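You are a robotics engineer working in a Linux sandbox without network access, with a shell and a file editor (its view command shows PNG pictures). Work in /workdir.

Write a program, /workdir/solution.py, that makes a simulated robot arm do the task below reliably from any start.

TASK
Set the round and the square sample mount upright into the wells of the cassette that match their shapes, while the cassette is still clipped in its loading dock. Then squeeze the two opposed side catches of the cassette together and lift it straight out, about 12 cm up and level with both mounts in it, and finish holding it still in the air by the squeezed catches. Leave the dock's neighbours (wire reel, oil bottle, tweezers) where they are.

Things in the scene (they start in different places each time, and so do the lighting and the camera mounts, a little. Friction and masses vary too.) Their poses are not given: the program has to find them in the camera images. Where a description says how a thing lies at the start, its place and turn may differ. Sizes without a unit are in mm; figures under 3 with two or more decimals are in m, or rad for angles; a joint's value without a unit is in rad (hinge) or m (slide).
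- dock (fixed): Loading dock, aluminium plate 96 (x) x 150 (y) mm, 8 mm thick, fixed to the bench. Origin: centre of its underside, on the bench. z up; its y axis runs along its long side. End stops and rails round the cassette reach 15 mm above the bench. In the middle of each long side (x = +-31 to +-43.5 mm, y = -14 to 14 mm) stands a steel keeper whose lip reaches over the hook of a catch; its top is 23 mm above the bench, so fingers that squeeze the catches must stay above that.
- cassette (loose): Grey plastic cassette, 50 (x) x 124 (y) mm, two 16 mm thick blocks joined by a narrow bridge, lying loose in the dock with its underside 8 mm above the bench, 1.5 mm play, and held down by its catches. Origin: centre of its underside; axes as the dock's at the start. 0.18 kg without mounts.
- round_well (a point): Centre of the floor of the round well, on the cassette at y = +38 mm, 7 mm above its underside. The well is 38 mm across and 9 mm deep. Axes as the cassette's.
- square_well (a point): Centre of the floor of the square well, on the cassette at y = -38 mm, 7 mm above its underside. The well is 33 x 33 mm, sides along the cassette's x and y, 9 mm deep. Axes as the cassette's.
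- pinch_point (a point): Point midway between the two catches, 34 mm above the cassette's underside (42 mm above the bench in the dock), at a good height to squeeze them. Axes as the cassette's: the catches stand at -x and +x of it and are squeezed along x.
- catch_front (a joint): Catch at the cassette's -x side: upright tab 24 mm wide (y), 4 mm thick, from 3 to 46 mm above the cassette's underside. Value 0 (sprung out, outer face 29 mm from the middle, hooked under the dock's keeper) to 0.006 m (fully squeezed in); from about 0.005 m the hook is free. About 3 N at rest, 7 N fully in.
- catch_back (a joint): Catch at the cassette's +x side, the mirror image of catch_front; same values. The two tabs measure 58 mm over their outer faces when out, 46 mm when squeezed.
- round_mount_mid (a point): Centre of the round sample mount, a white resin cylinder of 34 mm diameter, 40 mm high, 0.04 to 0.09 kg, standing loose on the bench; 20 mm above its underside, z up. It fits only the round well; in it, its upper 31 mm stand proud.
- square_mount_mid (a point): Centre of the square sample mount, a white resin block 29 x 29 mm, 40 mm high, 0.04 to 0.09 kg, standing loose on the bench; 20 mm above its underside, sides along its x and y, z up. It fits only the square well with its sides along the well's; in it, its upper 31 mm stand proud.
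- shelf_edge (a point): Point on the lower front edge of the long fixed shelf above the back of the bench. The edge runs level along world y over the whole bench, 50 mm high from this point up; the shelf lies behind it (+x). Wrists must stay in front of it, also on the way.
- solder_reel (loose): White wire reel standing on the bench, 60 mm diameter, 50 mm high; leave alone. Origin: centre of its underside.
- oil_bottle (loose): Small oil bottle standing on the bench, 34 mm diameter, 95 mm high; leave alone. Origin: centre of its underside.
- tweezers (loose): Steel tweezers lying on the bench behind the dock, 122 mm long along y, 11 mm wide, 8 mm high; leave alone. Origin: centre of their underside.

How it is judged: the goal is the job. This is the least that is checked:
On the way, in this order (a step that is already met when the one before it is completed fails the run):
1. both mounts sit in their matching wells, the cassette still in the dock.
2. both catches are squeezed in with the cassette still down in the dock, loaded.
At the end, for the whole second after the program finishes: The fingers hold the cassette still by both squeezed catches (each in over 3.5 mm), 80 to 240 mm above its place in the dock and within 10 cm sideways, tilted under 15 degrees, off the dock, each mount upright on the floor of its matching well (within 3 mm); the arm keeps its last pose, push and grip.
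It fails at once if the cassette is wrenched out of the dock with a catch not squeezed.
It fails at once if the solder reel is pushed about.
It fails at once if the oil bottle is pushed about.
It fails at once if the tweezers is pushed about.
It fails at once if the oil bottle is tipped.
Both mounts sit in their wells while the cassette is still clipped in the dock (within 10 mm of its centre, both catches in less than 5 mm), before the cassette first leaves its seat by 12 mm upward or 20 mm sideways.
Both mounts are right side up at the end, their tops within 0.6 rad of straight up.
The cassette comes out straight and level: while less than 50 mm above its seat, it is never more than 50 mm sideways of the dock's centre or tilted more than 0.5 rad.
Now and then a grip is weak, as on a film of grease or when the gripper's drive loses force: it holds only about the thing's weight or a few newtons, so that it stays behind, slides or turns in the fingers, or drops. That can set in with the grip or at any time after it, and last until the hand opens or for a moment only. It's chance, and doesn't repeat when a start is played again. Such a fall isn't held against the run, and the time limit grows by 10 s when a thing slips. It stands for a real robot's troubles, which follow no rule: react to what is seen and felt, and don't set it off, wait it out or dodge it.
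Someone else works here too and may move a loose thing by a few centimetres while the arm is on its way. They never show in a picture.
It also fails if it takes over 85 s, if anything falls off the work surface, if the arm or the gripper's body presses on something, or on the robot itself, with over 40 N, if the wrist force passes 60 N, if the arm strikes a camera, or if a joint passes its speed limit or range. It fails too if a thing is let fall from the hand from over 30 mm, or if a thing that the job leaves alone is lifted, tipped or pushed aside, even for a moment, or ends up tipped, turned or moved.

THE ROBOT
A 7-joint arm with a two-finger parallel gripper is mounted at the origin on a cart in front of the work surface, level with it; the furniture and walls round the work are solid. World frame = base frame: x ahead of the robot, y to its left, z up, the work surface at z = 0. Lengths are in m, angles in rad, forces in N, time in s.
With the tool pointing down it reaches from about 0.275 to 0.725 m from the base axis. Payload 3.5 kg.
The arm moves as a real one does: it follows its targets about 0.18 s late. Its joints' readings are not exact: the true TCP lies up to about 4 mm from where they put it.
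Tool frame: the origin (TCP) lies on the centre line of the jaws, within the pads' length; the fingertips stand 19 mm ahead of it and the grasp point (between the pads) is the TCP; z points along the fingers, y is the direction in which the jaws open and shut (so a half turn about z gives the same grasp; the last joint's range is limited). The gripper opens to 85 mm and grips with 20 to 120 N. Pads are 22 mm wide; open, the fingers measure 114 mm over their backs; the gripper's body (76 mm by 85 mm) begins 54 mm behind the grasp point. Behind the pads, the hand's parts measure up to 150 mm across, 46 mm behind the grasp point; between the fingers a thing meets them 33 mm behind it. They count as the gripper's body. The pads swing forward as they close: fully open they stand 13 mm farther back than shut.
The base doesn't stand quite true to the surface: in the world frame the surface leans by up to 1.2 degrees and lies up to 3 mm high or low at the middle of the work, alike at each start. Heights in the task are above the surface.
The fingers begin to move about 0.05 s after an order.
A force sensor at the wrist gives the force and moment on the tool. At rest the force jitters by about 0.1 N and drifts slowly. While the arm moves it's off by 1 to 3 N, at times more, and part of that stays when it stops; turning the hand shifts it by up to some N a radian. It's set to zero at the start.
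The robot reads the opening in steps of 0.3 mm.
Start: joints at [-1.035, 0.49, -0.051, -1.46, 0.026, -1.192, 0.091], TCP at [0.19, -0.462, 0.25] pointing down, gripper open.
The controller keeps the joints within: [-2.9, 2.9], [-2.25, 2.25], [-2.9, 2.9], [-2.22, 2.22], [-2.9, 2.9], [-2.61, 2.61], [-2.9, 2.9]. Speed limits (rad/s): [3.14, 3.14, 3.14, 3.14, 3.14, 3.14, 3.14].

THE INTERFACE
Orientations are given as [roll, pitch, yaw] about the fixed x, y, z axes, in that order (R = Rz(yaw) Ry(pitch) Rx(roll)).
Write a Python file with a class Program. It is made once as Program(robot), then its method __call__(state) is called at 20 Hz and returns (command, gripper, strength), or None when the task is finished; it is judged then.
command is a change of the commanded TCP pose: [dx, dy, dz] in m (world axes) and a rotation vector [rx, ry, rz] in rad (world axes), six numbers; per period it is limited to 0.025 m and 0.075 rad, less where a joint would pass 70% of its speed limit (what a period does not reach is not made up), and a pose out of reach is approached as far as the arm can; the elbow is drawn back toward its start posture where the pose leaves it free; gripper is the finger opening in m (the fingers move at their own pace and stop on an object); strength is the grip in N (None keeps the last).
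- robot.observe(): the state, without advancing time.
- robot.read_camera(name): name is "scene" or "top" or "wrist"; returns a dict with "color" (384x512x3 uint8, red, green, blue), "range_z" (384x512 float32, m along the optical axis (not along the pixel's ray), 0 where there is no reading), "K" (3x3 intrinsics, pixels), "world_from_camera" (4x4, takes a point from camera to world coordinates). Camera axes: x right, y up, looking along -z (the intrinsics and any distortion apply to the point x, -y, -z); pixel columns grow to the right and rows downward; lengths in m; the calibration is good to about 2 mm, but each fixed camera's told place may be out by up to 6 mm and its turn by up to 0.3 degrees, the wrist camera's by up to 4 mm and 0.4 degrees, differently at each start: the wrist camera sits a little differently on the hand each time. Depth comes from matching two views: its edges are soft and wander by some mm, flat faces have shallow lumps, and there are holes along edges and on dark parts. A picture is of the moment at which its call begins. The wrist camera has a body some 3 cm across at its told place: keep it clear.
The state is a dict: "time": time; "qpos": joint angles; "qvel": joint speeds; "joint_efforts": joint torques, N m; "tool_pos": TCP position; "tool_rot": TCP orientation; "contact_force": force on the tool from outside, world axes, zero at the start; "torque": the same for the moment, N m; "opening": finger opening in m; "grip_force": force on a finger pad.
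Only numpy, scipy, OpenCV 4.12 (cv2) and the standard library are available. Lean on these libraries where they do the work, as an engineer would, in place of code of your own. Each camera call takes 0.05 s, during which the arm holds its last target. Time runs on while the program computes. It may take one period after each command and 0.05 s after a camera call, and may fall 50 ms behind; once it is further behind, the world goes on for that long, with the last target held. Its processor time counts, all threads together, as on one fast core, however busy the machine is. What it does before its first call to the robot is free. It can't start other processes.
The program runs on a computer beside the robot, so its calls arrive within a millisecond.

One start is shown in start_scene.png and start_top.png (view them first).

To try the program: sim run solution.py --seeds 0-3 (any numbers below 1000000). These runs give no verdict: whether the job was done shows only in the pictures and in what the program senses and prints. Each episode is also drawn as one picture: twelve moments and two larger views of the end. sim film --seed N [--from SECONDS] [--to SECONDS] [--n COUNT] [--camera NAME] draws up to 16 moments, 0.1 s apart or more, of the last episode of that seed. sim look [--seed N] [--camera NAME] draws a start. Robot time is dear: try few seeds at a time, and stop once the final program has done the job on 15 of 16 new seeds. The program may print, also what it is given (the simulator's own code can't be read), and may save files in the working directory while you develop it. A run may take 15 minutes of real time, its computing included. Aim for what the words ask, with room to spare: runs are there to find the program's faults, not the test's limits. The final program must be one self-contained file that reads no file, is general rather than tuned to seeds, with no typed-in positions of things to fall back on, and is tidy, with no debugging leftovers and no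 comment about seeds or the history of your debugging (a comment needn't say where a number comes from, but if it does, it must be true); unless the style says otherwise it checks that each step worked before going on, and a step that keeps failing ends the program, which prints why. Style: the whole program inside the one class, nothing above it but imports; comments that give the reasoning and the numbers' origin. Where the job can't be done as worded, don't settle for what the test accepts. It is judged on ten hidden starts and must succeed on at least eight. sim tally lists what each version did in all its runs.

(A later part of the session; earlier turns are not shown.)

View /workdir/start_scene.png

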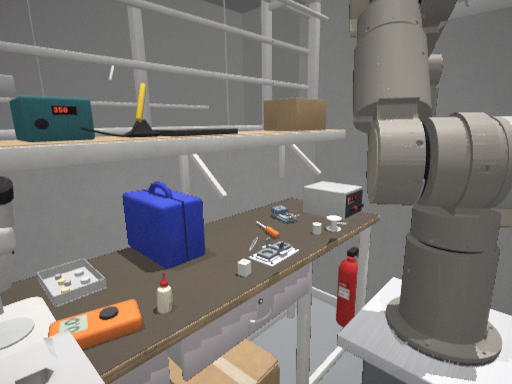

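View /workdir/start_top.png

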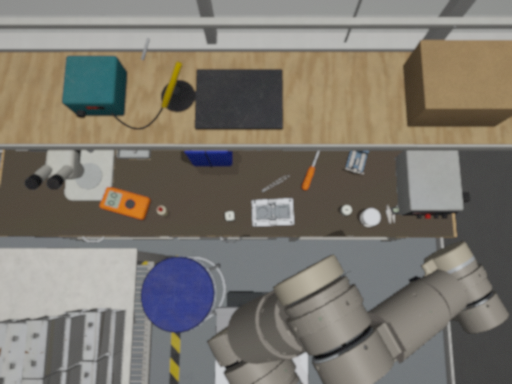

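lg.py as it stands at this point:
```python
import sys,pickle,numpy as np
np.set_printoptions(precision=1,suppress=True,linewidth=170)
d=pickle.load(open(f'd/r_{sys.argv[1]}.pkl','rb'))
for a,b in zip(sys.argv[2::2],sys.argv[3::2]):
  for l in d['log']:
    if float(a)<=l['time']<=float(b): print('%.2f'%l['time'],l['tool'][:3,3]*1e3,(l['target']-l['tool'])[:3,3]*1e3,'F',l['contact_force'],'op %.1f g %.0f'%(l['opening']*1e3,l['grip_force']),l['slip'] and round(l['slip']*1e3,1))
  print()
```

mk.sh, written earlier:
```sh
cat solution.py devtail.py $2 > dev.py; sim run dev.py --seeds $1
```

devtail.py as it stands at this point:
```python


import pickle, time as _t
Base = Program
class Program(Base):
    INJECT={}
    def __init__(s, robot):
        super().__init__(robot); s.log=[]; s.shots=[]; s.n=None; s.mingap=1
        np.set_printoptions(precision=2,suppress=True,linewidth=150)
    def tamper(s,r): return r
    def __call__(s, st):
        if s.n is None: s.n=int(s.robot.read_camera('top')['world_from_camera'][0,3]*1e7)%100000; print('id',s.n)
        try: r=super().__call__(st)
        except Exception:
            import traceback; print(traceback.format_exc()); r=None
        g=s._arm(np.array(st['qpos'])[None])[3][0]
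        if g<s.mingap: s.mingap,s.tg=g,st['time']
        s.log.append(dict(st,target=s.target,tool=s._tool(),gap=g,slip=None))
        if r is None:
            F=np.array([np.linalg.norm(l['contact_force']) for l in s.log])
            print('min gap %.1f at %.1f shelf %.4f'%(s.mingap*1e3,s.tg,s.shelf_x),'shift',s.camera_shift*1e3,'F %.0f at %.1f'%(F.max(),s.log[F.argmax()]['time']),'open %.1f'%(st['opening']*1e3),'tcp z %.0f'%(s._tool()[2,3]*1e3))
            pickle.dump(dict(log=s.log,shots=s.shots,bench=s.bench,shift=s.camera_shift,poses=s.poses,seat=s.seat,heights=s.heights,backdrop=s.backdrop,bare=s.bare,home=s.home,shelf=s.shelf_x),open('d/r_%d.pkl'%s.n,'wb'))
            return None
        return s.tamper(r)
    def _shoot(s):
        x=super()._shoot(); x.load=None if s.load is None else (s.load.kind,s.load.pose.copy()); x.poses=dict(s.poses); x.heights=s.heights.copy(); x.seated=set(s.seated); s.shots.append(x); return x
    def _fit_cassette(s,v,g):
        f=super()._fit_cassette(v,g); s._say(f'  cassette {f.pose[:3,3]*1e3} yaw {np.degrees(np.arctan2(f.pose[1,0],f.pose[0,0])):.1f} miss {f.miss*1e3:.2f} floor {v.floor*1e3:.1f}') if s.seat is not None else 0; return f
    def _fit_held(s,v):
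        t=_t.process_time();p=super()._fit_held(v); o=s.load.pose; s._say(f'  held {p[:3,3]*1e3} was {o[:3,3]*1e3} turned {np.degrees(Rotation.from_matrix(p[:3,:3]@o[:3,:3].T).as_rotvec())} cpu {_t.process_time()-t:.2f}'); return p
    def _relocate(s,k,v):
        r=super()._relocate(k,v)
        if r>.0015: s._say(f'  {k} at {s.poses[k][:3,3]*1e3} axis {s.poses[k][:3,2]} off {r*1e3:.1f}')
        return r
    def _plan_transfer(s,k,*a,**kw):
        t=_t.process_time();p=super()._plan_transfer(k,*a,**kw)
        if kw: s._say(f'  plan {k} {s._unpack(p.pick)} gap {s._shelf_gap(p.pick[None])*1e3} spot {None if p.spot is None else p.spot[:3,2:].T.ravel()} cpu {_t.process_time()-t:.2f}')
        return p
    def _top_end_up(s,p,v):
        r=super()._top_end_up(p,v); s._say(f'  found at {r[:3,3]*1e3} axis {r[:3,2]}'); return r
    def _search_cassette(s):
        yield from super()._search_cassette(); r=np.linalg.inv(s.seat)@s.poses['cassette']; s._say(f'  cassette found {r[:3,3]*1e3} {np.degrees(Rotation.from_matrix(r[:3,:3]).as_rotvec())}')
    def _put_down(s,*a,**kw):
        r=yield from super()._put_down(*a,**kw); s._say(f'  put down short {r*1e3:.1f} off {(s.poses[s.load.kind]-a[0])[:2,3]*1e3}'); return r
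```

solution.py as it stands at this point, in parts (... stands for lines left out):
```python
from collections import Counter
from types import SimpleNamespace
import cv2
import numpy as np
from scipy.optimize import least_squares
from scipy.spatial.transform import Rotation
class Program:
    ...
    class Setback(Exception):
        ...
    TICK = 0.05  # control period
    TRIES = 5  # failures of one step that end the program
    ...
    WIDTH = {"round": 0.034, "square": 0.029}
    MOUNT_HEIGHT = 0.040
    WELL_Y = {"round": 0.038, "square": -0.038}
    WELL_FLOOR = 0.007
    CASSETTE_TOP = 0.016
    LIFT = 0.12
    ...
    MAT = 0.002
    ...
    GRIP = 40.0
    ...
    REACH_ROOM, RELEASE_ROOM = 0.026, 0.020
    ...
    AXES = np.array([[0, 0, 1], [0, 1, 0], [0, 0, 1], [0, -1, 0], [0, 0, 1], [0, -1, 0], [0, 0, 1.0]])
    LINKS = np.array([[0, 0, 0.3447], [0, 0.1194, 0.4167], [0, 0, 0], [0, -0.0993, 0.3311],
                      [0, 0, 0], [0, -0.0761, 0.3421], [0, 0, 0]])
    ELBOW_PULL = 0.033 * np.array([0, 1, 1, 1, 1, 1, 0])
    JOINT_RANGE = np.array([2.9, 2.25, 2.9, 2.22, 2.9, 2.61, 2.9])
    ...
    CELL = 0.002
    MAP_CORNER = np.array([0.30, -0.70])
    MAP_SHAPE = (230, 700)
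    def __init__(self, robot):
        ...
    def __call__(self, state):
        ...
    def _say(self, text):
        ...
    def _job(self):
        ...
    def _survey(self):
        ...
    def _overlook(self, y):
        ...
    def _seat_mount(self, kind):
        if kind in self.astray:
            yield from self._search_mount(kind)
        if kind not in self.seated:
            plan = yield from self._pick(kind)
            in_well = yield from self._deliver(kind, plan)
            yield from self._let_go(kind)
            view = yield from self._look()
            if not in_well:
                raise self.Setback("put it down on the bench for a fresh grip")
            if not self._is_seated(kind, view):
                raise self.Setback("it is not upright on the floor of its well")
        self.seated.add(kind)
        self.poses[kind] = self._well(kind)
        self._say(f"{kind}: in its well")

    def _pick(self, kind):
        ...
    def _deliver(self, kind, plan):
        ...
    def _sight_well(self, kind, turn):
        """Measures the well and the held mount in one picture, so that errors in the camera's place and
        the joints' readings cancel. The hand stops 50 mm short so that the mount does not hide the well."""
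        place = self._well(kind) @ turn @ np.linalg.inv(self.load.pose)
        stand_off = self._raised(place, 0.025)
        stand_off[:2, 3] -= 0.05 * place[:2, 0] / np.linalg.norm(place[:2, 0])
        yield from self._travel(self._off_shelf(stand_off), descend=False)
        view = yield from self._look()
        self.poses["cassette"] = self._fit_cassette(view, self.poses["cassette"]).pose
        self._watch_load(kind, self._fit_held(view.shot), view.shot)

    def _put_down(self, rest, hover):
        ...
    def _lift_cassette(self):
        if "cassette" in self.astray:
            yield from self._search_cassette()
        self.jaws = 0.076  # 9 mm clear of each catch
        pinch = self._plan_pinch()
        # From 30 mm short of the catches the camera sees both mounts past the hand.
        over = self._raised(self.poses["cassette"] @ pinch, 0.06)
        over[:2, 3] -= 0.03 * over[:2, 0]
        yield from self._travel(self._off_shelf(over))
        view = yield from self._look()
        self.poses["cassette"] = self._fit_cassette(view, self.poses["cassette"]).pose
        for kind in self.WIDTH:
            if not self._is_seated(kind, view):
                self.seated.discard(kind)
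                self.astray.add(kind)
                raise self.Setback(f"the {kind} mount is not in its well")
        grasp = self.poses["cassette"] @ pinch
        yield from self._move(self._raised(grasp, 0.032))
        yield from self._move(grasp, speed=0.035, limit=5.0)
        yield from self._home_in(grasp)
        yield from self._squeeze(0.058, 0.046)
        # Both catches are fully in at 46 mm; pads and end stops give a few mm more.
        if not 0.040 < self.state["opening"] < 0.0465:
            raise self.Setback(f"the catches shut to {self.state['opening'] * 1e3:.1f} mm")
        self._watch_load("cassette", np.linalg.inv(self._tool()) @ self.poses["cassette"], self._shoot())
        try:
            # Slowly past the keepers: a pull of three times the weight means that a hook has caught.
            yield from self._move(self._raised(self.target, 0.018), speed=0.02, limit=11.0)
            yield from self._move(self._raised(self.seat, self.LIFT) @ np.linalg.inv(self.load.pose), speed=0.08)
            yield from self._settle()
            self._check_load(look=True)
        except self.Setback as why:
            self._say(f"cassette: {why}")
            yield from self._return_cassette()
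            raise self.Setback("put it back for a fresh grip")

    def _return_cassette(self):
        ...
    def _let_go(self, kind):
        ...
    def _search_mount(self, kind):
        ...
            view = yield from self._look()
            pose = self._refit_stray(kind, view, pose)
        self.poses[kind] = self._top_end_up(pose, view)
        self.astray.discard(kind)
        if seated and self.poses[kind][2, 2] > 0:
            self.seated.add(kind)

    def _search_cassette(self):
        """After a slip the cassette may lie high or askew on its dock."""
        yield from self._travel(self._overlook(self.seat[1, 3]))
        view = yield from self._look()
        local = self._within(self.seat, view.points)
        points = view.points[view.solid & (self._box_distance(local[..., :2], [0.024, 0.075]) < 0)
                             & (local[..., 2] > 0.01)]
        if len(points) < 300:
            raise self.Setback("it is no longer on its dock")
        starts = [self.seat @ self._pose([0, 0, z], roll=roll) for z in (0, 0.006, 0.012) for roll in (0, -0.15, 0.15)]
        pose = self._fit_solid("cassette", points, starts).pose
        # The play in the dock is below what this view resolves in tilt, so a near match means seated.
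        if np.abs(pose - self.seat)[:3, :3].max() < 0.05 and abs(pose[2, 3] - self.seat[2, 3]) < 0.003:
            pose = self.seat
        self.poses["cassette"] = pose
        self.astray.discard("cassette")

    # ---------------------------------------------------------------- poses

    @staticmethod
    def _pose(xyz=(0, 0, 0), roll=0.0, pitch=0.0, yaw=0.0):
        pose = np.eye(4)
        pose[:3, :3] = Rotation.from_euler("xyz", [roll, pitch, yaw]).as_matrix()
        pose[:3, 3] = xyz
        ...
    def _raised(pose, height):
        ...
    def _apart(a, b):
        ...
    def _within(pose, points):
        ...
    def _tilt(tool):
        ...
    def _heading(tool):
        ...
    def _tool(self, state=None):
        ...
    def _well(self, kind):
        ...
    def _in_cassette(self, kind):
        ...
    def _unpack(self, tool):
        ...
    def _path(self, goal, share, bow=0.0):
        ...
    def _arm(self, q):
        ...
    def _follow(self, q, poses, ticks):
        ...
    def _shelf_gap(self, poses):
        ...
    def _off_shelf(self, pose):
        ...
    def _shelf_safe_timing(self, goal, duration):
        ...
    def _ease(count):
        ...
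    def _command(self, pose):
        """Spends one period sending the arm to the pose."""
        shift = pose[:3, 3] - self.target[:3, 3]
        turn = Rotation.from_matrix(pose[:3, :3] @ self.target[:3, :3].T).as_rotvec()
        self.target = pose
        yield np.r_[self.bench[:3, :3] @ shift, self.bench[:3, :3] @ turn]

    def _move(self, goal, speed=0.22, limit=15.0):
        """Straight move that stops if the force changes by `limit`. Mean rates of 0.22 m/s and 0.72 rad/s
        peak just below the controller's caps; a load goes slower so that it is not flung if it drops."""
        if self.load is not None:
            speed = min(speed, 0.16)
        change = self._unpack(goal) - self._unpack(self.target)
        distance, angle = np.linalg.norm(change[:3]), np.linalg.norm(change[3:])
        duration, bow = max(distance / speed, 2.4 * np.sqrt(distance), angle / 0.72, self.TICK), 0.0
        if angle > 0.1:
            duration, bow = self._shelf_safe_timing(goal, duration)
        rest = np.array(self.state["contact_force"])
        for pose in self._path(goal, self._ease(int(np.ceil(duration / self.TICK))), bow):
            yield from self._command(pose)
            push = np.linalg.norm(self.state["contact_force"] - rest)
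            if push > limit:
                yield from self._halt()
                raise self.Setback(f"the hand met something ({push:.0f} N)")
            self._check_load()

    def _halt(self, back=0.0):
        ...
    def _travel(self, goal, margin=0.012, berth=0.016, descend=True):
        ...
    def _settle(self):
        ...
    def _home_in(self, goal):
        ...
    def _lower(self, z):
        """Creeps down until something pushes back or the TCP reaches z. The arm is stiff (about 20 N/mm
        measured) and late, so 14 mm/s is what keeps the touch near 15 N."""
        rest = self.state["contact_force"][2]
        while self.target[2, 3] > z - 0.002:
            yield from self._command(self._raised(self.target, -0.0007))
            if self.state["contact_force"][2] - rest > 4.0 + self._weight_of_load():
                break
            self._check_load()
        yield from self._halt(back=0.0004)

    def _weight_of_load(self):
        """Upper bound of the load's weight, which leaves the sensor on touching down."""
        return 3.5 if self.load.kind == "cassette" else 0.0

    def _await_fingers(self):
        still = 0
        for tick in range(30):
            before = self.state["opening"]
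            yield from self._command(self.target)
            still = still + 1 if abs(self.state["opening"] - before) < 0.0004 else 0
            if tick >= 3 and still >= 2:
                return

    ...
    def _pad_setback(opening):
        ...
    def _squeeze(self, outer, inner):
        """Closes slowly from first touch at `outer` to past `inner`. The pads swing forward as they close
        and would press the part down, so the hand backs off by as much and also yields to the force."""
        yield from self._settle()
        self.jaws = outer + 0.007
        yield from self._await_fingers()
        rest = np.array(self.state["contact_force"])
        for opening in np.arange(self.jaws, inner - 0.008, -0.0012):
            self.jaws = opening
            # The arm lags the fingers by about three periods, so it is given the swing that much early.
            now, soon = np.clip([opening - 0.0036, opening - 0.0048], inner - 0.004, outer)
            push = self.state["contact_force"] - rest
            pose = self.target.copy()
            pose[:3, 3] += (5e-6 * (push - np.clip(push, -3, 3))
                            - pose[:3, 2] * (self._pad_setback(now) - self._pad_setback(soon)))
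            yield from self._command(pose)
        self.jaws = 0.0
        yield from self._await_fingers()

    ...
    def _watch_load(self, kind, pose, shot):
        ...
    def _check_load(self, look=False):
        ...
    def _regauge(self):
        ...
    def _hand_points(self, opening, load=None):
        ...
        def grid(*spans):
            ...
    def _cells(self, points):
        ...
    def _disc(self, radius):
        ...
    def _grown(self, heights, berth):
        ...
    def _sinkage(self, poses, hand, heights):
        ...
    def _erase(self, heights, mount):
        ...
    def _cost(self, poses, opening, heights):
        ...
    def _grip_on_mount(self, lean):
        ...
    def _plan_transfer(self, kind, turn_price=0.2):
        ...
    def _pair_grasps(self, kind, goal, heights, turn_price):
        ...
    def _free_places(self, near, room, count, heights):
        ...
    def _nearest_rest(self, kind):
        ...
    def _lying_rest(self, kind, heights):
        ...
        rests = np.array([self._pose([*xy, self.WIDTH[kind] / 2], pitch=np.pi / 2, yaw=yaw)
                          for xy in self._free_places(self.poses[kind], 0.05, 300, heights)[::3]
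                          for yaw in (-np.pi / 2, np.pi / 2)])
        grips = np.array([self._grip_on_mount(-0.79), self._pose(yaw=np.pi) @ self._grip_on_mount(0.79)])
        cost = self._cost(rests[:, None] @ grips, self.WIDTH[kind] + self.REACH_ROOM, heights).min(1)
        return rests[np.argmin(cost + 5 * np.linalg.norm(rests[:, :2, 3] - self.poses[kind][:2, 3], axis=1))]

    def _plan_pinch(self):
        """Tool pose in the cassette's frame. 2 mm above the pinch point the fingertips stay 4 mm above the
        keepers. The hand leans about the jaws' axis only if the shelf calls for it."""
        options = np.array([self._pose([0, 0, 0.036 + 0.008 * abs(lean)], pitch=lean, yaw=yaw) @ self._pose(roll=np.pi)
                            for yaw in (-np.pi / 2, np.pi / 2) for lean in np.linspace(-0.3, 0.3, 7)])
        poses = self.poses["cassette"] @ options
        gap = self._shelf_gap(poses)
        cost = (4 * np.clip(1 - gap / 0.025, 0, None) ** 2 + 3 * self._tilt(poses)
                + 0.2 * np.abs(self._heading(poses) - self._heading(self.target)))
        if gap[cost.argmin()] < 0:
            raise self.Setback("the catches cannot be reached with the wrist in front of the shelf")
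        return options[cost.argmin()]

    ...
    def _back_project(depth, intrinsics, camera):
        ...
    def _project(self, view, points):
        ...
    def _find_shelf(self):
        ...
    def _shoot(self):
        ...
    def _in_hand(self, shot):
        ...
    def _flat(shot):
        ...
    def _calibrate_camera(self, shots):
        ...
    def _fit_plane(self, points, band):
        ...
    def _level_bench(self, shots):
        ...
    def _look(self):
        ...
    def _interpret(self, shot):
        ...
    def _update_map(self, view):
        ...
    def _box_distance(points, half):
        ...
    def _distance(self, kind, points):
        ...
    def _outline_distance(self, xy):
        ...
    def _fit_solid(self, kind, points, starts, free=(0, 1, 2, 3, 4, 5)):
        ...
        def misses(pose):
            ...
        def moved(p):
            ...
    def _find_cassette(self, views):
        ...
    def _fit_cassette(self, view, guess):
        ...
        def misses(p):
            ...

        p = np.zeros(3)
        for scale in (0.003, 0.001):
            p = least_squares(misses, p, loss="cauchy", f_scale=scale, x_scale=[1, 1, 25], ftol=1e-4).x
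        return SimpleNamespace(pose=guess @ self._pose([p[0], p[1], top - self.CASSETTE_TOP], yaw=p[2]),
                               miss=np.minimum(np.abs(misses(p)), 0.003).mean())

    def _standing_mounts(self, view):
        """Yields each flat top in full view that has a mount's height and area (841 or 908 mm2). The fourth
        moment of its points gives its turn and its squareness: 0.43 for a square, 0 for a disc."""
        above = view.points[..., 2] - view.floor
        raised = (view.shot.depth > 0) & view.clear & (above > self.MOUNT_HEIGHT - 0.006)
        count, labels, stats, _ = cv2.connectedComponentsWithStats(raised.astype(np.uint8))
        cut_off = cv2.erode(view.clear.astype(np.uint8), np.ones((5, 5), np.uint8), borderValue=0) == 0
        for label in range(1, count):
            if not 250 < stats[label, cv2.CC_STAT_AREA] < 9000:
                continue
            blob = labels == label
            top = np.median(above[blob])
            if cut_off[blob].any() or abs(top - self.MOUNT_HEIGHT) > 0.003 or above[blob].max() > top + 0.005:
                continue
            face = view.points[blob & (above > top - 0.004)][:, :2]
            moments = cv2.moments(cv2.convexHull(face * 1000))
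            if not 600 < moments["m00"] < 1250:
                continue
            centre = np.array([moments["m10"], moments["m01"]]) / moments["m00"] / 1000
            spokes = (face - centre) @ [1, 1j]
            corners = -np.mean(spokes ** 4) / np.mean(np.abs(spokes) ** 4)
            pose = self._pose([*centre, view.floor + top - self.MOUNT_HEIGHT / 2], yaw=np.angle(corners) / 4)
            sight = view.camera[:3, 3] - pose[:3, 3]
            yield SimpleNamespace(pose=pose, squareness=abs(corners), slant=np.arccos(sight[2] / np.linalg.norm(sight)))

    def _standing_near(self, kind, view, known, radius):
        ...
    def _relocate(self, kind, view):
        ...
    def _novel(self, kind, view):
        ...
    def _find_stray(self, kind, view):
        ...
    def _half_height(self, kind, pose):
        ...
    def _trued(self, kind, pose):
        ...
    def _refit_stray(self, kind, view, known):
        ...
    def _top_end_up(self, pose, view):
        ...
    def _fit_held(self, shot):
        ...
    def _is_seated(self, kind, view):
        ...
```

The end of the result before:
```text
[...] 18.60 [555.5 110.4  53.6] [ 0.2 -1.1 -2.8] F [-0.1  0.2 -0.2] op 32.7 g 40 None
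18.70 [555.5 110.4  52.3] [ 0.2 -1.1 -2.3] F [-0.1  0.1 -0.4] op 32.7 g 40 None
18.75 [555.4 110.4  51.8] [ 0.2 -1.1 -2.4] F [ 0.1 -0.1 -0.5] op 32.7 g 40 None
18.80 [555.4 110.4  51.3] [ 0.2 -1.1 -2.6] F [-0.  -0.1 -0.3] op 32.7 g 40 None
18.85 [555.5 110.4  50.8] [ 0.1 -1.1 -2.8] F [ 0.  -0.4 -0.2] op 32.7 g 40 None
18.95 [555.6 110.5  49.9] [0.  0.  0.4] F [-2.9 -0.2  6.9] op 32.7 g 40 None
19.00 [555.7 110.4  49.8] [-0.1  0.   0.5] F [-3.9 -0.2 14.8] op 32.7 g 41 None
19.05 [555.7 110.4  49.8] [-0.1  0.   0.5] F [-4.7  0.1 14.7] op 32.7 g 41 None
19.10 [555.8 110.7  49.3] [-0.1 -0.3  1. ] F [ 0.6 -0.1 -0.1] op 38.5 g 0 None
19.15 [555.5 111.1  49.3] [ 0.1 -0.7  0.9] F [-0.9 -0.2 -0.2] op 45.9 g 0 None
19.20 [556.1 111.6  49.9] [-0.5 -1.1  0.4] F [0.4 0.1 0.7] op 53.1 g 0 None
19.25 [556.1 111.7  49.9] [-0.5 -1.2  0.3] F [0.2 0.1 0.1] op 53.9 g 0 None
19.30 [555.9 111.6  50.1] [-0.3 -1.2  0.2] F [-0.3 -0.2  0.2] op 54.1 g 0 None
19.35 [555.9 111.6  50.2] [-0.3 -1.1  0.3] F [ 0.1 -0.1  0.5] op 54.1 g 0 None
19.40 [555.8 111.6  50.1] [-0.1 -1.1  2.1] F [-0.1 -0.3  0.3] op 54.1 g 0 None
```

```bash
cd /workdir; python3 - <<'E'
s=open('solution.py').read()
def rep(a,b):
    global s
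    assert s.count(a)==1,(a,s.count(a)); s=s.replace(a,b)
rep('''        if "cassette" in self.astray:
            yield from self._search_cassette()
        self.jaws = 0.076''','''        self.jaws = 0.076''')
rep('''        pinch = self._plan_pinch()
        # From 30 mm short of the catches the camera sees both mounts past the hand.
        over = self._raised(self.poses["cassette"] @ pinch, 0.06)
''','''        # From 30 mm short of the catches the camera sees both mounts past the hand.
        over = self._raised(self.seat @ self._plan_pinch(self.seat), 0.07)
''')
rep('''        view = yield from self._look()
        self.poses["cassette"] = self._fit_cassette(view, self.poses["cassette"]).pose
        for kind in self.WIDTH:''','''        view = yield from self._look()
        if "cassette" in self.astray:
            self.poses["cassette"] = self._find_displaced_cassette(view)
            self.astray.discard("cassette")
        self.poses["cassette"] = self._fit_cassette(view, self.poses["cassette"]).pose
        for kind in self.WIDTH:''')
rep('''        grasp = self.poses["cassette"] @ pinch
''','''        grasp = self.poses["cassette"] @ self._plan_pinch(self.poses["cassette"])
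''')
rep('''        yield from self._squeeze(0.058, 0.046)
''','''        unloaded = np.array(self.state["contact_force"])
        yield from self._squeeze(0.058, 0.046)
''')
rep('''            # Slowly past the keepers: a pull of three times the weight means that a hook has caught.
            yield from self._move(self._raised(self.target, 0.018), speed=0.02, limit=11.0)
''','''            # Slowly past the keepers: a pull of four times the weight means that a hook has caught.
            yield from self._move(self._raised(self.target, 0.018), speed=0.02, limit=14.0, unloaded=unloaded)
''')
a=s.index('    def _search_cassette');b=s.index('    # ---------------------------------------------------------------- poses')
s=s[:a]+s[b:]
rep('''    def _standing_mounts(self, view):''','''    def _find_displaced_cassette(self, view):
        """After a slip the cassette may lie high or askew on its dock."""
        local = self._within(self.seat, view.points)
        points = view.points[view.solid & (self._box_distance(local[..., :2], [0.024, 0.075]) < 0)
                             & (local[..., 2] > 0.01)]
        if len(points) < 300:
            raise self.Setback("it is no longer on its dock")
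        starts = [self.seat @ self._pose([0, 0, z], roll=roll) for z in (0, 0.006, 0.012) for roll in (0, -0.15, 0.15)]
        pose = self._fit_solid("cassette", points, starts).pose
        # Resting on a rail or a keeper would put it at least 7 mm high at one end.
        in_seat = np.abs(pose - self.seat)[:3, :3].max() < 0.04 and abs(pose[2, 3] - self.seat[2, 3]) < 0.003
        return self.seat if in_seat else pose

    def _standing_mounts(self, view):''')
rep('''    def _move(self, goal, speed=0.22, limit=15.0):
        """Straight move that stops if the force changes by `limit`. Mean rates of 0.22 m/s and 0.72 rad/s
        peak just below the controller's caps; a load goes slower so that it is not flung if it drops."""''',
'''    def _move(self, goal, speed=0.22, limit=15.0, unloaded=None):
        """Straight move that stops if the force departs by `limit` from `unloaded`, by default its reading
        at the start. Mean rates of 0.22 m/s and 0.72 rad/s peak just below the controller's caps; a load
        goes slower so that it is not flung if it drops."""''')
rep('''        rest = np.array(self.state["contact_force"])
        for pose in self._path(''','''        rest = np.array(self.state["contact_force"]) if unloaded is None else unloaded
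        for pose in self._path(''')
rep('''    def _plan_pinch(self):
        """Tool pose in the cassette's frame. 2 mm above the pinch point the fingertips stay 4 mm above the
        keepers. The hand''','''    def _plan_pinch(self, cassette):
        """Tool pose in the cassette's frame. At the task's pinch point the fingertips stay 4 mm above the
        keepers. The hand''')
rep('0.036 + 0.008 * abs(lean)','0.034 + 0.01 * abs(lean)')
rep('poses = self.poses["cassette"] @ options','poses = cassette @ options')
rep('''        rest = self.state["contact_force"][2]
        while self.target[2, 3] > z - 0.002:
            yield from self._command(self._raised(self.target, -0.0007))
            if self.state["contact_force"][2] - rest > 4.0 + self._weight_of_load():''','''        rest = self.state["contact_force"][2]
        while self.target[2, 3] > z - 0.002:
            yield from self._command(self._raised(self.target, -0.0007))
            if self.state["contact_force"][2] - rest > 4.0:''')
a=s.index('    def _weight_of_load');b=s.index('    def _await_fingers')
s=s[:a]+s[b:]
open('solution.py','w').write(s)
s=open('devtail.py').read()
rep("x.heights=s.heights.copy(); ","")
rep("shots=s.shots,","shots=s.shots[-34:],")
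rep('''    def _search_cassette(s):
        yield from super()._search_cassette(); r=np.linalg.inv(s.seat)@s.poses['cassette']; s._say(f'  cassette found {r[:3,3]*1e3} {np.degrees(Rotation.from_matrix(r[:3,:3]).as_rotvec())}')''','''    def _find_displaced_cassette(s,v):
        p=super()._find_displaced_cassette(v); r=np.linalg.inv(s.seat)@p; s._say(f'  cassette found {r[:3,3]*1e3} {np.degrees(Rotation.from_matrix(r[:3,:3]).as_rotvec())}'); return p''')
open('devtail.py','w').write(s)
E
rm d/r_*; time bash mk.sh 20-23
```

```text
seed 20: ran (44.16 s, 0.66 s of it while the program computed)
  peaks (forces smoothed over 0.04 s; joint_speed as a share of its limit): {'wrist_N': 19.45, 'joint_speed': 0.37}; upsets: ['round_mount was moved 26 mm at 5.9 s']
  printed:
    id 23956
     10.4 s    plan round [ 0.52  0.32  0.03  0.2   0.03 -1.42] gap [24.09] spot None cpu 0.28
     16.4 s    cassette [527.67  40.96   9.35] yaw 0.7 miss 0.34 floor 1.2
     16.4 s    held [ 2.63  0.   14.05] was [ 2.63 -0.   14.07] turned [0.   0.48 0.  ] cpu 0.03
     19.1 s    put down short 0.4 off [ 0.35 -0.57]
     20.4 s  round: in its well
     22.8 s    plan square [ 0.58 -0.31  0.04 -0.25 -0.31 -0.68] gap [35.56] spot None cpu 0.12
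     30.5 s    cassette [528.18  41.18  10.18] yaw 1.6 miss 0.47 floor 2.1
     30.5 s    held [-5.03  0.   15.61] was [-4.84 -0.   15.7 ] turned [0.  0.2 0. ] cpu 0.02
     33.4 s    put down short 0.6 off [ 0.7  -0.48]
     34.6 s  square: in its well
     36.1 s    cassette [528.15  41.21   9.39] yaw 1.2 miss 0.50 floor 1.3
     42.7 s  done: holding the loaded cassette by its catches
    min gap 23.3 at 14.9 shelf 0.6179 shift [-0.4   0.12  0.04] F 21 at 19.1 open 43.3 tcp z 164
seed 21: ran (50.1 s, 0.65 s of it while the program computed)
  peaks (forces smoothed over 0.04 s; joint_speed as a share of its limit): {'wrist_N': 14.93, 'joint_speed': 0.51}
  printed:
    id 48579
      9.0 s    plan round [ 0.47  0.26  0.03  0.01 -0.1   0.13] gap [103.06] spot None cpu 0.24
     13.0 s  round: it slipped in the fingers
     13.1 s  round: it is out of the fingers
     15.3 s    found at [467.58 258.41  20.34] axis [0. 0. 1.]
     16.9 s    plan round [ 0.47  0.26  0.03  0.02 -0.1   0.24] gap [103.15] spot None cpu 0.28
     23.5 s    cassette [541.7   74.64   8.68] yaw -21.6 miss 0.36 floor 0.6
     23.5 s    held [-1.86  0.   13.48] was [-1.34 -0.   13.64] turned [0.   0.31 0.  ] cpu 0.04
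     26.6 s    put down short 0.5 off [0.02 0.51]
     28.0 s  round: in its well
     30.2 s    plan square [ 0.44 -0.28  0.03  0.   -0.    1.88] gap [65.44] spot None cpu 0.11
     37.0 s    cassette [542.09  74.51   9.16] yaw -21.4 miss 0.35 floor 1.0
     37.0 s    held [-0.75  0.   13.31] was [ 0.  -0.  13.5] turned [ 0.   -0.12 -0.  ] cpu 0.02
     40.2 s    put down short 0.3 off [0.25 0.58]
     41.5 s  square: in its well
     42.1 s    cassette [541.99  74.56   8.82] yaw -21.7 miss 0.45 floor 0.8
     48.7 s  done: holding the loaded cassette by its catches
    min gap 22.4 at 24.7 shelf 0.6221 shift [-1.6   0.26  0.01] F 16 at 26.7 open 43.3 tcp z 164
seed 22: ran (61.98 s, 1.13 s of it while the program computed)
  peaks (forces smoothed over 0.04 s; joint_speed as a share of its limit): {'wrist_N': 16.19, 'joint_speed': 0.37}
  printed:
    id 82527
      9.8 s    plan square [ 0.51  0.23  0.03 -0.    0.   -0.62] gap [45.48] spot None cpu 0.12
     13.9 s  square: it slipped in the fingers
     14.0 s    held [-0.2   0.   16.67] was [ 0.  -0.  13.5] turned [-0.    0.41 -0.  ] cpu 0.04
     16.0 s    put down short -0.9 off [-0.18  0.54]
     17.3 s  square: put it down on the bench for a fresh grip
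     19.1 s    found at [510.4  230.36  19.74] axis [ 0. -0.  1.]
     20.9 s    plan square [ 0.51  0.23  0.03 -0.    0.   -0.6 ] gap [48.93] spot None cpu 0.10
     24.8 s  square: it slipped in the fingers
     24.9 s  square: it is out of the fingers
     27.3 s    found at [509.46 229.59  19.65] axis [ 0. -0.  1.]
     29.0 s    plan square [ 0.51  0.23  0.03 -0.    0.   -0.61] gap [49.67] spot None cpu 0.12
     35.8 s    cassette [516.16 -22.3    7.65] yaw 7.5 miss 0.54 floor -0.2
     35.8 s    held [-0.17  0.   13.39] was [ 0.  -0.  13.5] turned [ 0.    0.07 -0.  ] cpu 0.03
     38.9 s    put down short -0.4 off [ 0.24 -0.42]
     40.2 s  square: in its well
     41.8 s    plan round [ 0.49 -0.27  0.03 -0.    0.   -1.34] gap [23.86] spot None cpu 0.25
     49.2 s    cassette [516.06 -22.64   7.6 ] yaw 7.9 miss 0.44 floor -0.2
     49.2 s    held [-0.79  0.   13.93] was [ 0.  -0.  13.5] turned [0.   0.35 0.  ] cpu 0.03
     51.9 s    put down short -0.4 off [ 0.08 -0.55]
     53.2 s  round: in its well
     53.9 s    cassette [516.35 -22.81   7.65] yaw 8.0 miss 0.52 floor -0.2
     60.5 s  done: holding the loaded cassette by its catches
    min gap 23.5 at 45.5 shelf 0.6171 shift [ 0.66 -0.52 -1.46] F 19 at 52.0 open 43.3 tcp z 164
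seed 23: ran (44.58 s, 0.68 s of it while the program computed)
  peaks (forces smoothed over 0.04 s; joint_speed as a share of its limit): {'wrist_N': 18.3, 'joint_speed': 0.42}; upsets: ['round_mount was moved 27 mm at 1.3 s']
  printed:
    id 92331
      9.2 s    plan square [ 0.54  0.32  0.03 -0.01 -0.1  -0.14] gap [32.56] spot None cpu 0.08
     17.7 s    cassette [480.42 -73.37   7.91] yaw -20.4 miss 0.47 floor 0.0
     17.7 s    held [-1.43  0.   13.7 ] was [-1.34 -0.   13.64] turned [0.   0.29 0.  ] cpu 0.02
     20.7 s    put down short 0.1 off [ 0.21 -0.21]
     22.0 s  square: in its well
     23.8 s    round at [ 551.96 -279.42   20.41] axis [0. 0. 1.] off 2.0
     23.8 s    plan round [ 0.55 -0.28  0.04 -0.28 -0.1   1.92] gap [29.57] spot None cpu 0.24
     30.2 s    cassette [480.56 -74.11   8.75] yaw -20.2 miss 0.38 floor 0.9
     30.2 s    held [ 4.54  0.   14.87] was [ 3.81 -0.   14.77] turned [ 0.    0.09 -0.  ] cpu 0.02
     33.4 s    put down short -0.0 off [ 0.36 -0.32]
     35.2 s  round: in its well
     36.6 s    cassette [479.66 -73.96   8.22] yaw -20.2 miss 0.40 floor 0.3
     43.2 s  done: holding the loaded cassette by its catches
    min gap 30.0 at 28.4 shelf 0.6186 shift [ 0.48 -0.2   2.89] F 22 at 20.8 open 43.3 tcp z 165
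seed 20 drawn, picture: /workdir/pics/film_41_20.png
seed 21 drawn, picture: /workdir/pics/film_41_21.png
seed 22 drawn, picture: /workdir/pics/film_41_22.png
seed 23 drawn, picture: /workdir/pics/film_41_23.png
4 run

real	3m20.514s
user	0m0.070s
sys	0m0.019s
```

View /workdir/pics/film_41_20.png

```bash
cd /workdir; python3 lg.py 48579 12.3 13.4; python3 lg.py 82527 13.2 16.1 24.3 25.1 58.3 60.5| cut -c1-110; sim tally | tail -5
```

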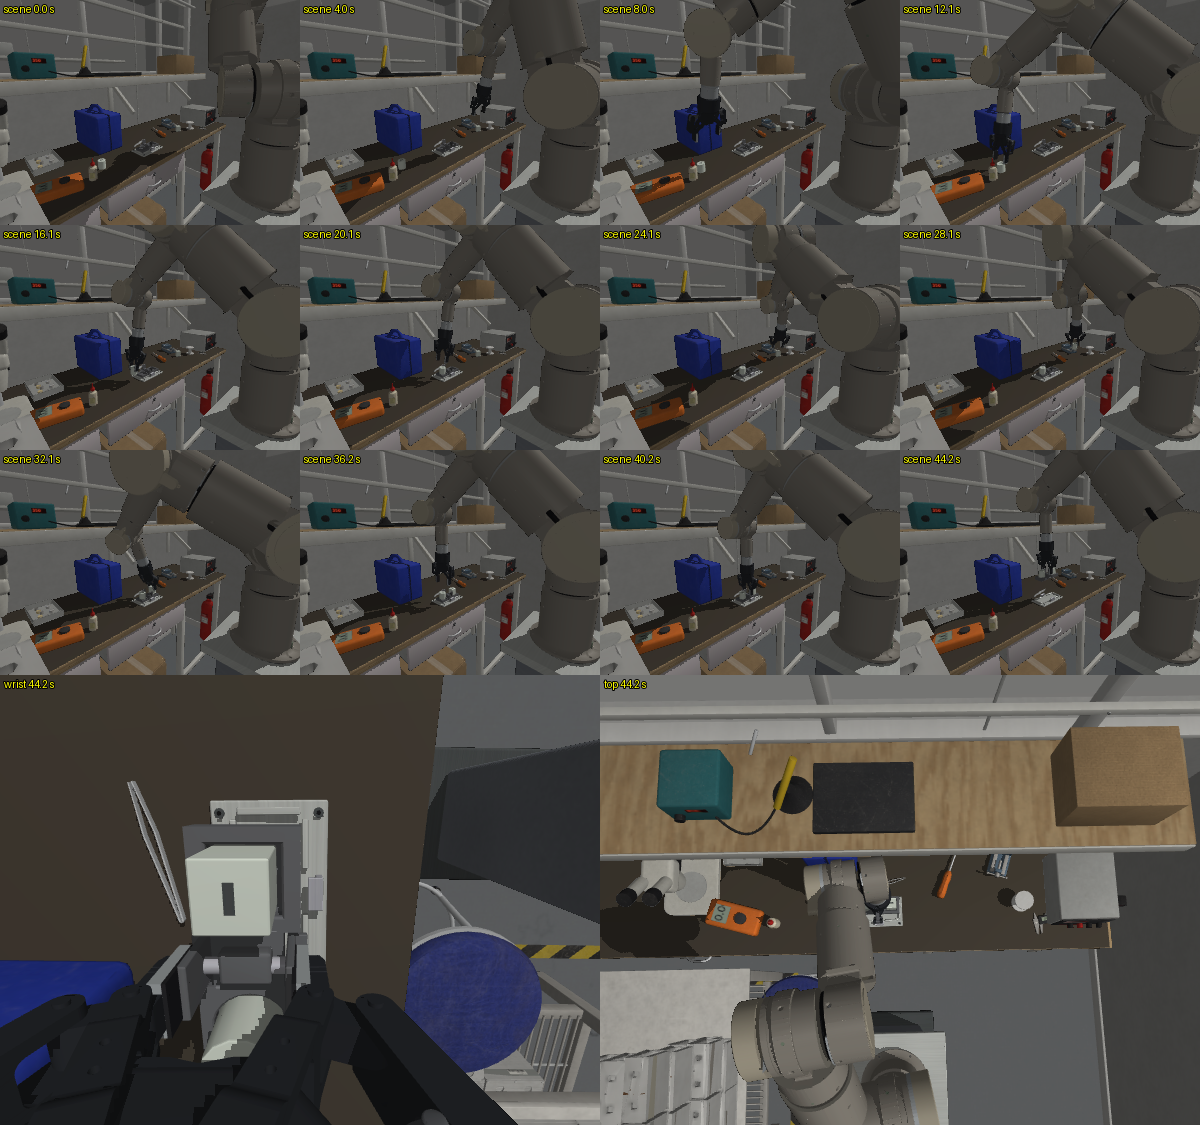

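```text
12.32 [468.1 258.   34.8] [ 0.1 -1.2  0.2] F [ 0.2  0.1 -0. ] op 33.8 g 7 None
12.37 [468.  258.   34.8] [ 0.2 -1.1  0.2] F [-0.   0.1  0.2] op 33.8 g 3 None
12.42 [468.  258.   34.8] [ 0.2 -1.1  0.2] F [-0.1  0.1  0.1] op 33.8 g 3 None
12.47 [468.  258.   34.8] [ 0.2 -1.1  0.4] F [0.2 0.1 0.1] op 33.8 g 3 None
12.57 [468.  258.   34.8] [ 0.2 -1.1  2. ] F [ 0.1  0.2 -0. ] op 33.8 g 3 None
12.62 [468.  258.   34.8] [ 0.2 -1.1  5.7] F [-0.1  0.  -0.1] op 33.8 g 3 None
12.67 [467.9 257.9  34.9] [ 0.3 -1.  11.4] F [-0.3  0.3 -0.1] op 33.8 g 3 None
12.72 [467.6 257.6  35. ] [ 0.6 -0.8 19. ] F [ 0.1  0.4 -0.3] op 33.8 g 3 None
12.82 [466.5 256.9  38.4] [ 1.7 -0.  24.5] F [-0.1  0.3 -0.6] op 33.8 g 2 None
12.87 [467.2 257.2  42.1] [ 1.  -0.4 30.1] F [ 0.5 -0.2  0.1] op 33.8 g 2 None
12.92 [467.1 257.3  46.3] [ 1.1 -0.4 34.8] F [ 0.4  0.  -1.4] op 33.8 g 2 None
12.97 [466.9 257.3  52.5] [ 1.3 -0.4 28.7] F [-0.4 -0.5 -0.9] op 33.8 g 2 None
13.07 [467.8 258.2  68.7] [ 0.4 -1.3 12.4] F [-0.3 -0.   0.7] op 24.3 g 0 None
13.12 [469.1 258.9  75.5] [-0.9 -2.   5.6] F [-0.2  0.3  2. ] op 16.4 g 0 None
13.17 [469.6 259.1  79.2] [-1.4 -2.3  2. ] F [0.2 0.5 1.5] op 22.2 g 0 None
13.22 [469.1 258.9  80.3] [-0.9 -2.   0.8] F [-0.1 -0.2  1. ] op 29.6 g 0 None
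13.27 [468.2 258.4  80.3] [-0.  -1.6  0.9] F [-0.8  0.1  0.5] op 37.2 g 0 None
13.32 [467.7 258.1  80. ] [ 0.5 -1.3  1.1] F [-0.2 -0.1 -0.2] op 44.6 g 0 None
13.37 [467.6 258.   80.2] [ 0.6 -1.1  1. ] F [ 0.1  0.  -0. ] op 52.0 g 0 None

13.24 [514.5 225.8  33. ] [-0.2  0.6 -0.1] F [-0.1 -0.5 -0.5] op 28.2 g 41 None
13.29 [514.5 225.8  33. ] [-0.2  0.6 -0.1] F [-0.3 -0.  -0.4] op 28.8 g 18 None
13.34 [514.5 225.8  33. ] [-0.2  0.6 -0.1] F [-0.5  0.1 -0.4] op 28.8 g 6 None
13.39 [514.5 225.8  33.1] [-0.2  0.6  0.1] F [-0.3  0.1 -0.4] op 29.0 g 5 None
13.49 [514.4 225.8  33.1] [-0.2  0.6  1.7] F [-0.4 -0.  -0.3] op 29.0 g 5 None
13.54 [514.4 225.8  33.1] [-0.2  0.6  5.3] F [-0.4 -0.  -0.2] op 29.0 g 5 None
13.59 [514.4 225.8  33.2] [-0.2  0.6 11.1] F [-0.2 -0.3 -0.4] op 29.0 g 5 None
13.64 [514.6 225.9  33.7] [-0.3  0.5 18.3] F [-0.2 -0.1 -0.6] op 29.0 g 5 None
13.74 [513.9 225.6  38.2] [ 0.4  0.9 22.8] F [-0.7  0.  -0.6] op 28.0 g 47 None
13.79 [513.8 225.5  41.5] [ 0.4  0.9 29. ] F [ 0.5  0.9 -0.6] op 28.0 g 47 None
13.84 [512.9 225.2  45.1] [ 1.4  1.2 34.3] F [-0.6  0.5 -1.8] op 28.0 g 47 None
13.89 [512.3 225.1  50.8] [ 1.9  1.3 28.6] F [-0.4 -0.2 -1.2] op 28.0 g 47 None
13.99 [514.  226.1  67.3] [ 0.2  0.4 11.7] F [ 0.3 -0.3  0.4] op 28.0 g 47 None
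14.09 [516.3 227.4  78.1] [-2.4 -0.8 -1.3] F [0.6 0.1 0.7] op 28.0 g 47 None
14.14 [515.7 227.1  79.1] [-2.3 -0.  -7. ] F [-0.1  0.1  0.3] op 28.0 g 47 None
14.19 [515.  226.6  78.9] [ -2.3   1.1 -13.3] F [-0.5 -0.1 -0.5] op 28.0 g 47 None
14.24 [514.9 226.4  78.6] [ -3.1   2.1 -20.2] F [-0.6 -0.4 -0.5] op 28.0 g 47 None
14.34 [515.9 226.8  74.5] [ -4.8   2.3 -22.6] F [ 0.6  0.1 -0.2] op 28.0 g 47 None
14.39 [514.8 226.5  70.2] [ -4.2   3.1 -22.8] F [-0.5 -0.4 -0.6] op 28.0 g 47 None
14.44 [514.  226.6  65.7] [ -3.7   3.2 -20.6] F [ 0.3 -0.1  0.1] op 28.0 g 47 None
14.49 [513.2 227.   60.3] [ -3.    2.8 -15.7] F [0.5 0.6 0.1] op 28.0 g 47 None
14.59 [510.9 227.5  50.1] [-0.7  2.3 -5.4] F [-0.4  0.2 -1.3] op 28.0 g 47 None
14.64 [510.2 227.7  47.1] [ 0.1  2.1 -2.5] F [ 0.1 -0.3 -1.4] op 28.0 g 47 None
14.69 [510.2 227.9  45.8] [ 0.1  1.9 -1.2] F [-0.4  0.1 -1. ] op 28.0 g 47 None
14.74 [510.7 228.2  45.5] [-0.4  1.6 -0.9] F [-0.3 -0.3 -0.9] op 28.0 g 47 None
14.84 [511.1 228.7  45.6] [-0.9  1.1 -0.9] F [-0.3 -0.3 -0.5] op 28.0 g 47 None
14.89 [511.  228.8  45.4] [-1.1  1.5 -0.7] F [-0.5 -0.3 -0.7] op 28.0 g 47 None
14.94 [510.9 228.9  45.3] [-1.   1.5 -1.3] F [-0.3 -0.4 -0.6] op 28.0 g 47 None
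14.99 [510.8 229.   45.2] [-1.   1.4 -2. ] F [-0.2 -0.4 -0.4] op 28.0 g 47 None
15.09 [510.6 229.3  45. ] [-0.7  1.  -2.4] F [-0.3 -0.2 -0.6] op 28.0 g 47 None
15.14 [510.5 229.6  44.8] [-0.6  0.7 -2.9] F [-0.1 -0.  -0.5] op 28.0 g 47 None
15.19 [510.4 229.8  44.4] [-0.5  0.6 -3.2] F [ 0.2 -0.2 -0.2] op 28.0 g 47 None
15.24 [510.3 229.8  43.7] [-0.4  0.5 -3.3] F [-0.2 -0.4 -0.2] op 28.0 g 47 None
15.34 [510.  229.9  42.3] [-0.1  0.4 -2.5] F [-0.2 -0.2 -0.5] op 28.0 g 47 None
15.39 [509.8 229.9  41.7] [ 0.   0.4 -2.6] F [-0.2 -0.  -0.4] op 28.0 g 47 None
15.44 [509.9 230.   41.2] [ 0.   0.3 -2.9] F [-0.2 -0.5 -0.5] op 28.0 g 47 None
15.49 [509.9 230.1  40.7] [-0.   0.2 -3. ] F [ 0.  -0.1 -0.4] op 28.0 g 47 None
15.59 [509.8 230.2  39.4] [ 0.1  0.1 -2.5] F [-0.2 -0.3 -0.2] op 28.0 g 47 None
15.64 [509.8 230.2  38.9] [ 0.1  0.2 -2.6] F [-0.8 -0.1 -0.4] op 28.0 g 47 None
15.69 [509.8 230.1  38.5] [ 0.   0.2 -2.9] F [-0.4 -0.4 -0.5] op 28.0 g 47 None
15.74 [509.9 230.2  38. ] [-0.   0.1 -3.1] F [ 0.  -0.4 -0.3] op 28.0 g 47 None
15.84 [509.9 230.3  36.7] [ 0.   0.  -2.5] F [-0.1 -0.1 -0.2] op 28.0 g 47 None
15.89 [509.8 230.3  36.1] [ 0.1  0.  -2.7] F [-0.2 -0.2 -0.1] op 28.0 g 47 None
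15.94 [509.8 230.3  35.8] [0.  0.  0.4] F [-2.5 -0.4  7.1] op 28.0 g 48 None
15.99 [510.1 230.4  35.8] [-0.3 -0.   0.4] F [-3.5 -0.1 13.4] op 28.0 g 49 None
16.04 [510.3 230.3  35.8] [-0.6 -0.   0.5] F [-3.1  0.1 13.5] op 28.0 g 49 None
16.09 [510.  230.2  35.1] [-0.2  0.1  1.1] F [-0.1  0.2  0.3] op 34.1 g 0 None

24.32 [510.2 230.2  32.4] [0.3 0.8 0.7] F [-0.4 -0.1 -0.3] op 29.0 g 4 None
24.42 [510.5 230.3  32.7] [0.1 0.8 2. ] F [-0.3 -0.3 -0.1] op 29.0 g 4 None
24.47 [510.5 230.3  32.8] [-0.   0.7  5.6] F [-0.5 -0.2  0.2] op 29.0 g 4 None
24.52 [510.6 230.4  33. ] [-0.1  0.7 11.3] F [-0.5  0.2 -0.5] op 29.0 g 4 None
24.57 [510.7 230.5  33.5] [-0.2  0.6 18.5] F [-0.1 -0.  -0.5] op 29.0 g 4 None
24.67 [509.8 230.1  38. ] [ 0.7  1.  23. ] F [-0.5 -0.6 -0.3] op 29.0 g 3 None
24.72 [509.8 230.1  41.3] [ 0.7  1.  29.1] F [0.1 0.2 0. ] op 29.0 g 3 None
24.77 [509.1 229.9  45. ] [ 1.5  1.2 34.4] F [-0.6  0.1 -1.6] op 29.0 g 3 None
24.82 [508.7 229.9  50.8] [ 1.8  1.2 28.6] F [-0.4 -0.1 -1.1] op 28.8 g 3 None
24.92 [510.4 230.9  67.3] [ 0.1  0.2 12.1] F [0.4 0.2 0.9] op 19.3 g 0 None
24.97 [512.  231.9  74.4] [-1.5 -0.8  5. ] F [ 0.6 -0.3  2.3] op 11.1 g 0 None
25.02 [512.5 232.2  78. ] [-2.  -1.2  1.4] F [ 0.1 -0.2  2. ] op 16.9 g 0 None
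25.07 [511.9 231.9  79.1] [-1.4 -0.9  0.3] F [-0.2  0.2  1.1] op 24.3 g 0 None

58.34 [516.  -22.9  56.6] [0.2 0.4 4.9] F [-0.5 -0.1 -2.5] op 43.3 g 41 None
58.39 [516.3 -22.9  57.9] [-0.1  0.4  4.2] F [ 0.  -0.1 -2.7] op 43.3 g 41 None
58.44 [516.3 -22.9  59. ] [-0.1  0.4  3.6] F [-0.1  0.1 -3.1] op 43.3 g 41 None
58.49 [516.2 -22.8  59.9] [-0.   0.3  2.8] F [ 0.   0.2 -2.8] op 43.3 g 41 None
58.59 [516.3 -22.8  61.6] [-0.1  0.3  1.2] F [ 0.  -0.3 -2.9] op 43.3 g 41 None
58.64 [516.3 -22.8  62.1] [-0.2  0.3  0.7] F [-0.2 -0.5 -2.9] op 43.3 g 41 None
58.69 [516.3 -22.9  62.4] [-0.2  0.4  0.8] F [-0.1 -0.1 -2.9] op 43.3 g 41 None
58.74 [516.3 -22.9  62.6] [-0.2  0.4  1.5] F [-0.2 -0.1 -3. ] op 43.3 g 41 None
58.84 [516.2 -23.   62.8] [-0.1  0.4  2.9] F [-0.1 -0.2 -2.9] op 43.3 g 41 None
58.89 [516.2 -23.   63. ] [-0.1  0.4  5.1] F [ 0.1 -0.3 -2.9] op 43.3 g 41 None
58.94 [516.1 -23.   63.4] [-0.   0.4  7.9] F [ 0.1 -0.2 -3.4] op 43.3 g 41 None
58.99 [516.  -23.   64.2] [ 0.1  0.4 11.3] F [-0.2 -0.2 -3.1] op 43.3 g 41 None
59.09 [516.  -23.2  67.8] [ 0.   0.6 12.6] F [-0.2  0.  -2.7] op 43.3 g 41 None
59.14 [516.4 -23.3  70. ] [-0.4  0.6 16.1] F [-0.   0.2 -2.8] op 43.3 g 41 None
59.19 [516.2 -23.2  72.2] [-0.3  0.5 20.1] F [-0.1 -0.  -3.4] op 43.3 g 41 None
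59.24 [515.8 -23.1  75.4] [ 0.1  0.4 23.8] F [-0.6 -0.2 -3.5] op 43.3 g 41 None
59.34 [516.  -23.3  84.7] [-0.2  0.5 21.5] F [-0.3  0.6 -3. ] op 43.3 g 41 None
59.39 [516.8 -23.4  89.3] [-1.1  0.5 24.2] F [ 0.2 -0.2 -2.8] op 43.3 g 41 None
59.44 [516.5 -23.4  93.4] [-0.8  0.5 27.4] F [ 0.   0.2 -3.7] op 43.3 g 41 None
59.49 [515.8 -23.3  98.4] [-0.1  0.3 29.5] F [-0.2  0.1 -3.5] op 43.3 g 41 None
59.59 [516.  -23.5 111.1] [-0.4  0.5 23.6] F [ 0.3  0.1 -2.1] op 43.3 g 41 None
59.64 [516.9 -23.6 116.9] [-1.4  0.6 24.1] F [ 1.1 -0.2 -2. ] op 43.3 g 41 None
59.69 [516.5 -23.6 121.5] [-1.1  0.5 25.2] F [ 0.1 -0.1 -2.9] op 43.3 g 41 None
59.74 [515.7 -23.5 126.6] [-0.3  0.4 25. ] F [-0.2 -0.3 -2.9] op 43.3 g 41 None
59.84 [515.9 -23.5 138.3] [-0.5  0.4 17.4] F [ 0.5 -0.1 -1.9] op 43.3 g 41 None
59.89 [516.6 -23.6 143.1] [-1.2  0.4 15.9] F [ 0.5 -0.  -2.1] op 43.3 g 41 None
59.94 [516.3 -23.5 146.6] [-0.9  0.3 14.7] F [ 0.3  0.2 -2.9] op 43.3 g 41 None
59.99 [515.7 -23.5 150.1] [-0.3  0.3 12.8] F [-0.2 -0.3 -3. ] op 43.3 g 41 None
60.09 [515.7 -23.5 156.9] [-0.3  0.3  6.9] F [-0.2  0.1 -2.6] op 43.3 g 41 None
60.14 [516.  -23.5 159.3] [-0.6  0.3  4.9] F [ 0.2  0.  -2.6] op 43.3 g 41 None
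60.19 [515.8 -23.5 160.9] [-0.5  0.2  3.4] F [ 0.4  0.1 -3.1] op 43.3 g 41 None
60.24 [515.5 -23.6 162. ] [-0.2  0.3  2.2] F [ 0.1 -0.1 -2.7] op 43.3 g 41 None
60.34 [515.3 -24.2 163.5] [0.  0.9 0.7] F [ 0.  -0.1 -2.4] op 43.3 g 41 None
60.39 [515.3 -24.3 163.9] [0.1 1.1 0.4] F [ 0.2  0.  -2.6] op 43.3 g 41 None
60.44 [515.2 -24.4 164. ] [0.1 1.2 0.2] F [-0.1  0.1 -2.5] op 43.3 g 41 None
60.49 [515.3 -24.3 164.1] [0.1 1.1 0.2] F [-0.  -0.1 -2.8] op 43.3 g 41 None

version 4, p2.py: 5 runs, on seeds 19-23; peak wrist force 1 N, highest fall 0 mm, largest shift of a thing to be left alone 0 mm
version 5, dev.py: 3 runs, on seeds 19-21; peak wrist force 54 N, highest fall 0 mm, largest shift of a thing to be left alone 0 mm
version 6, dev.py: 4 runs, on seeds 19-22; peak wrist force 32 N, highest fall 0 mm, largest shift of a thing to be left alone 0 mm
version 7, dev.py: 4 runs, on seeds 20-23; peak wrist force 19 N, highest fall 0 mm, largest shift of a thing to be left alone 0 mm
The program as it stands hasn't run.
```

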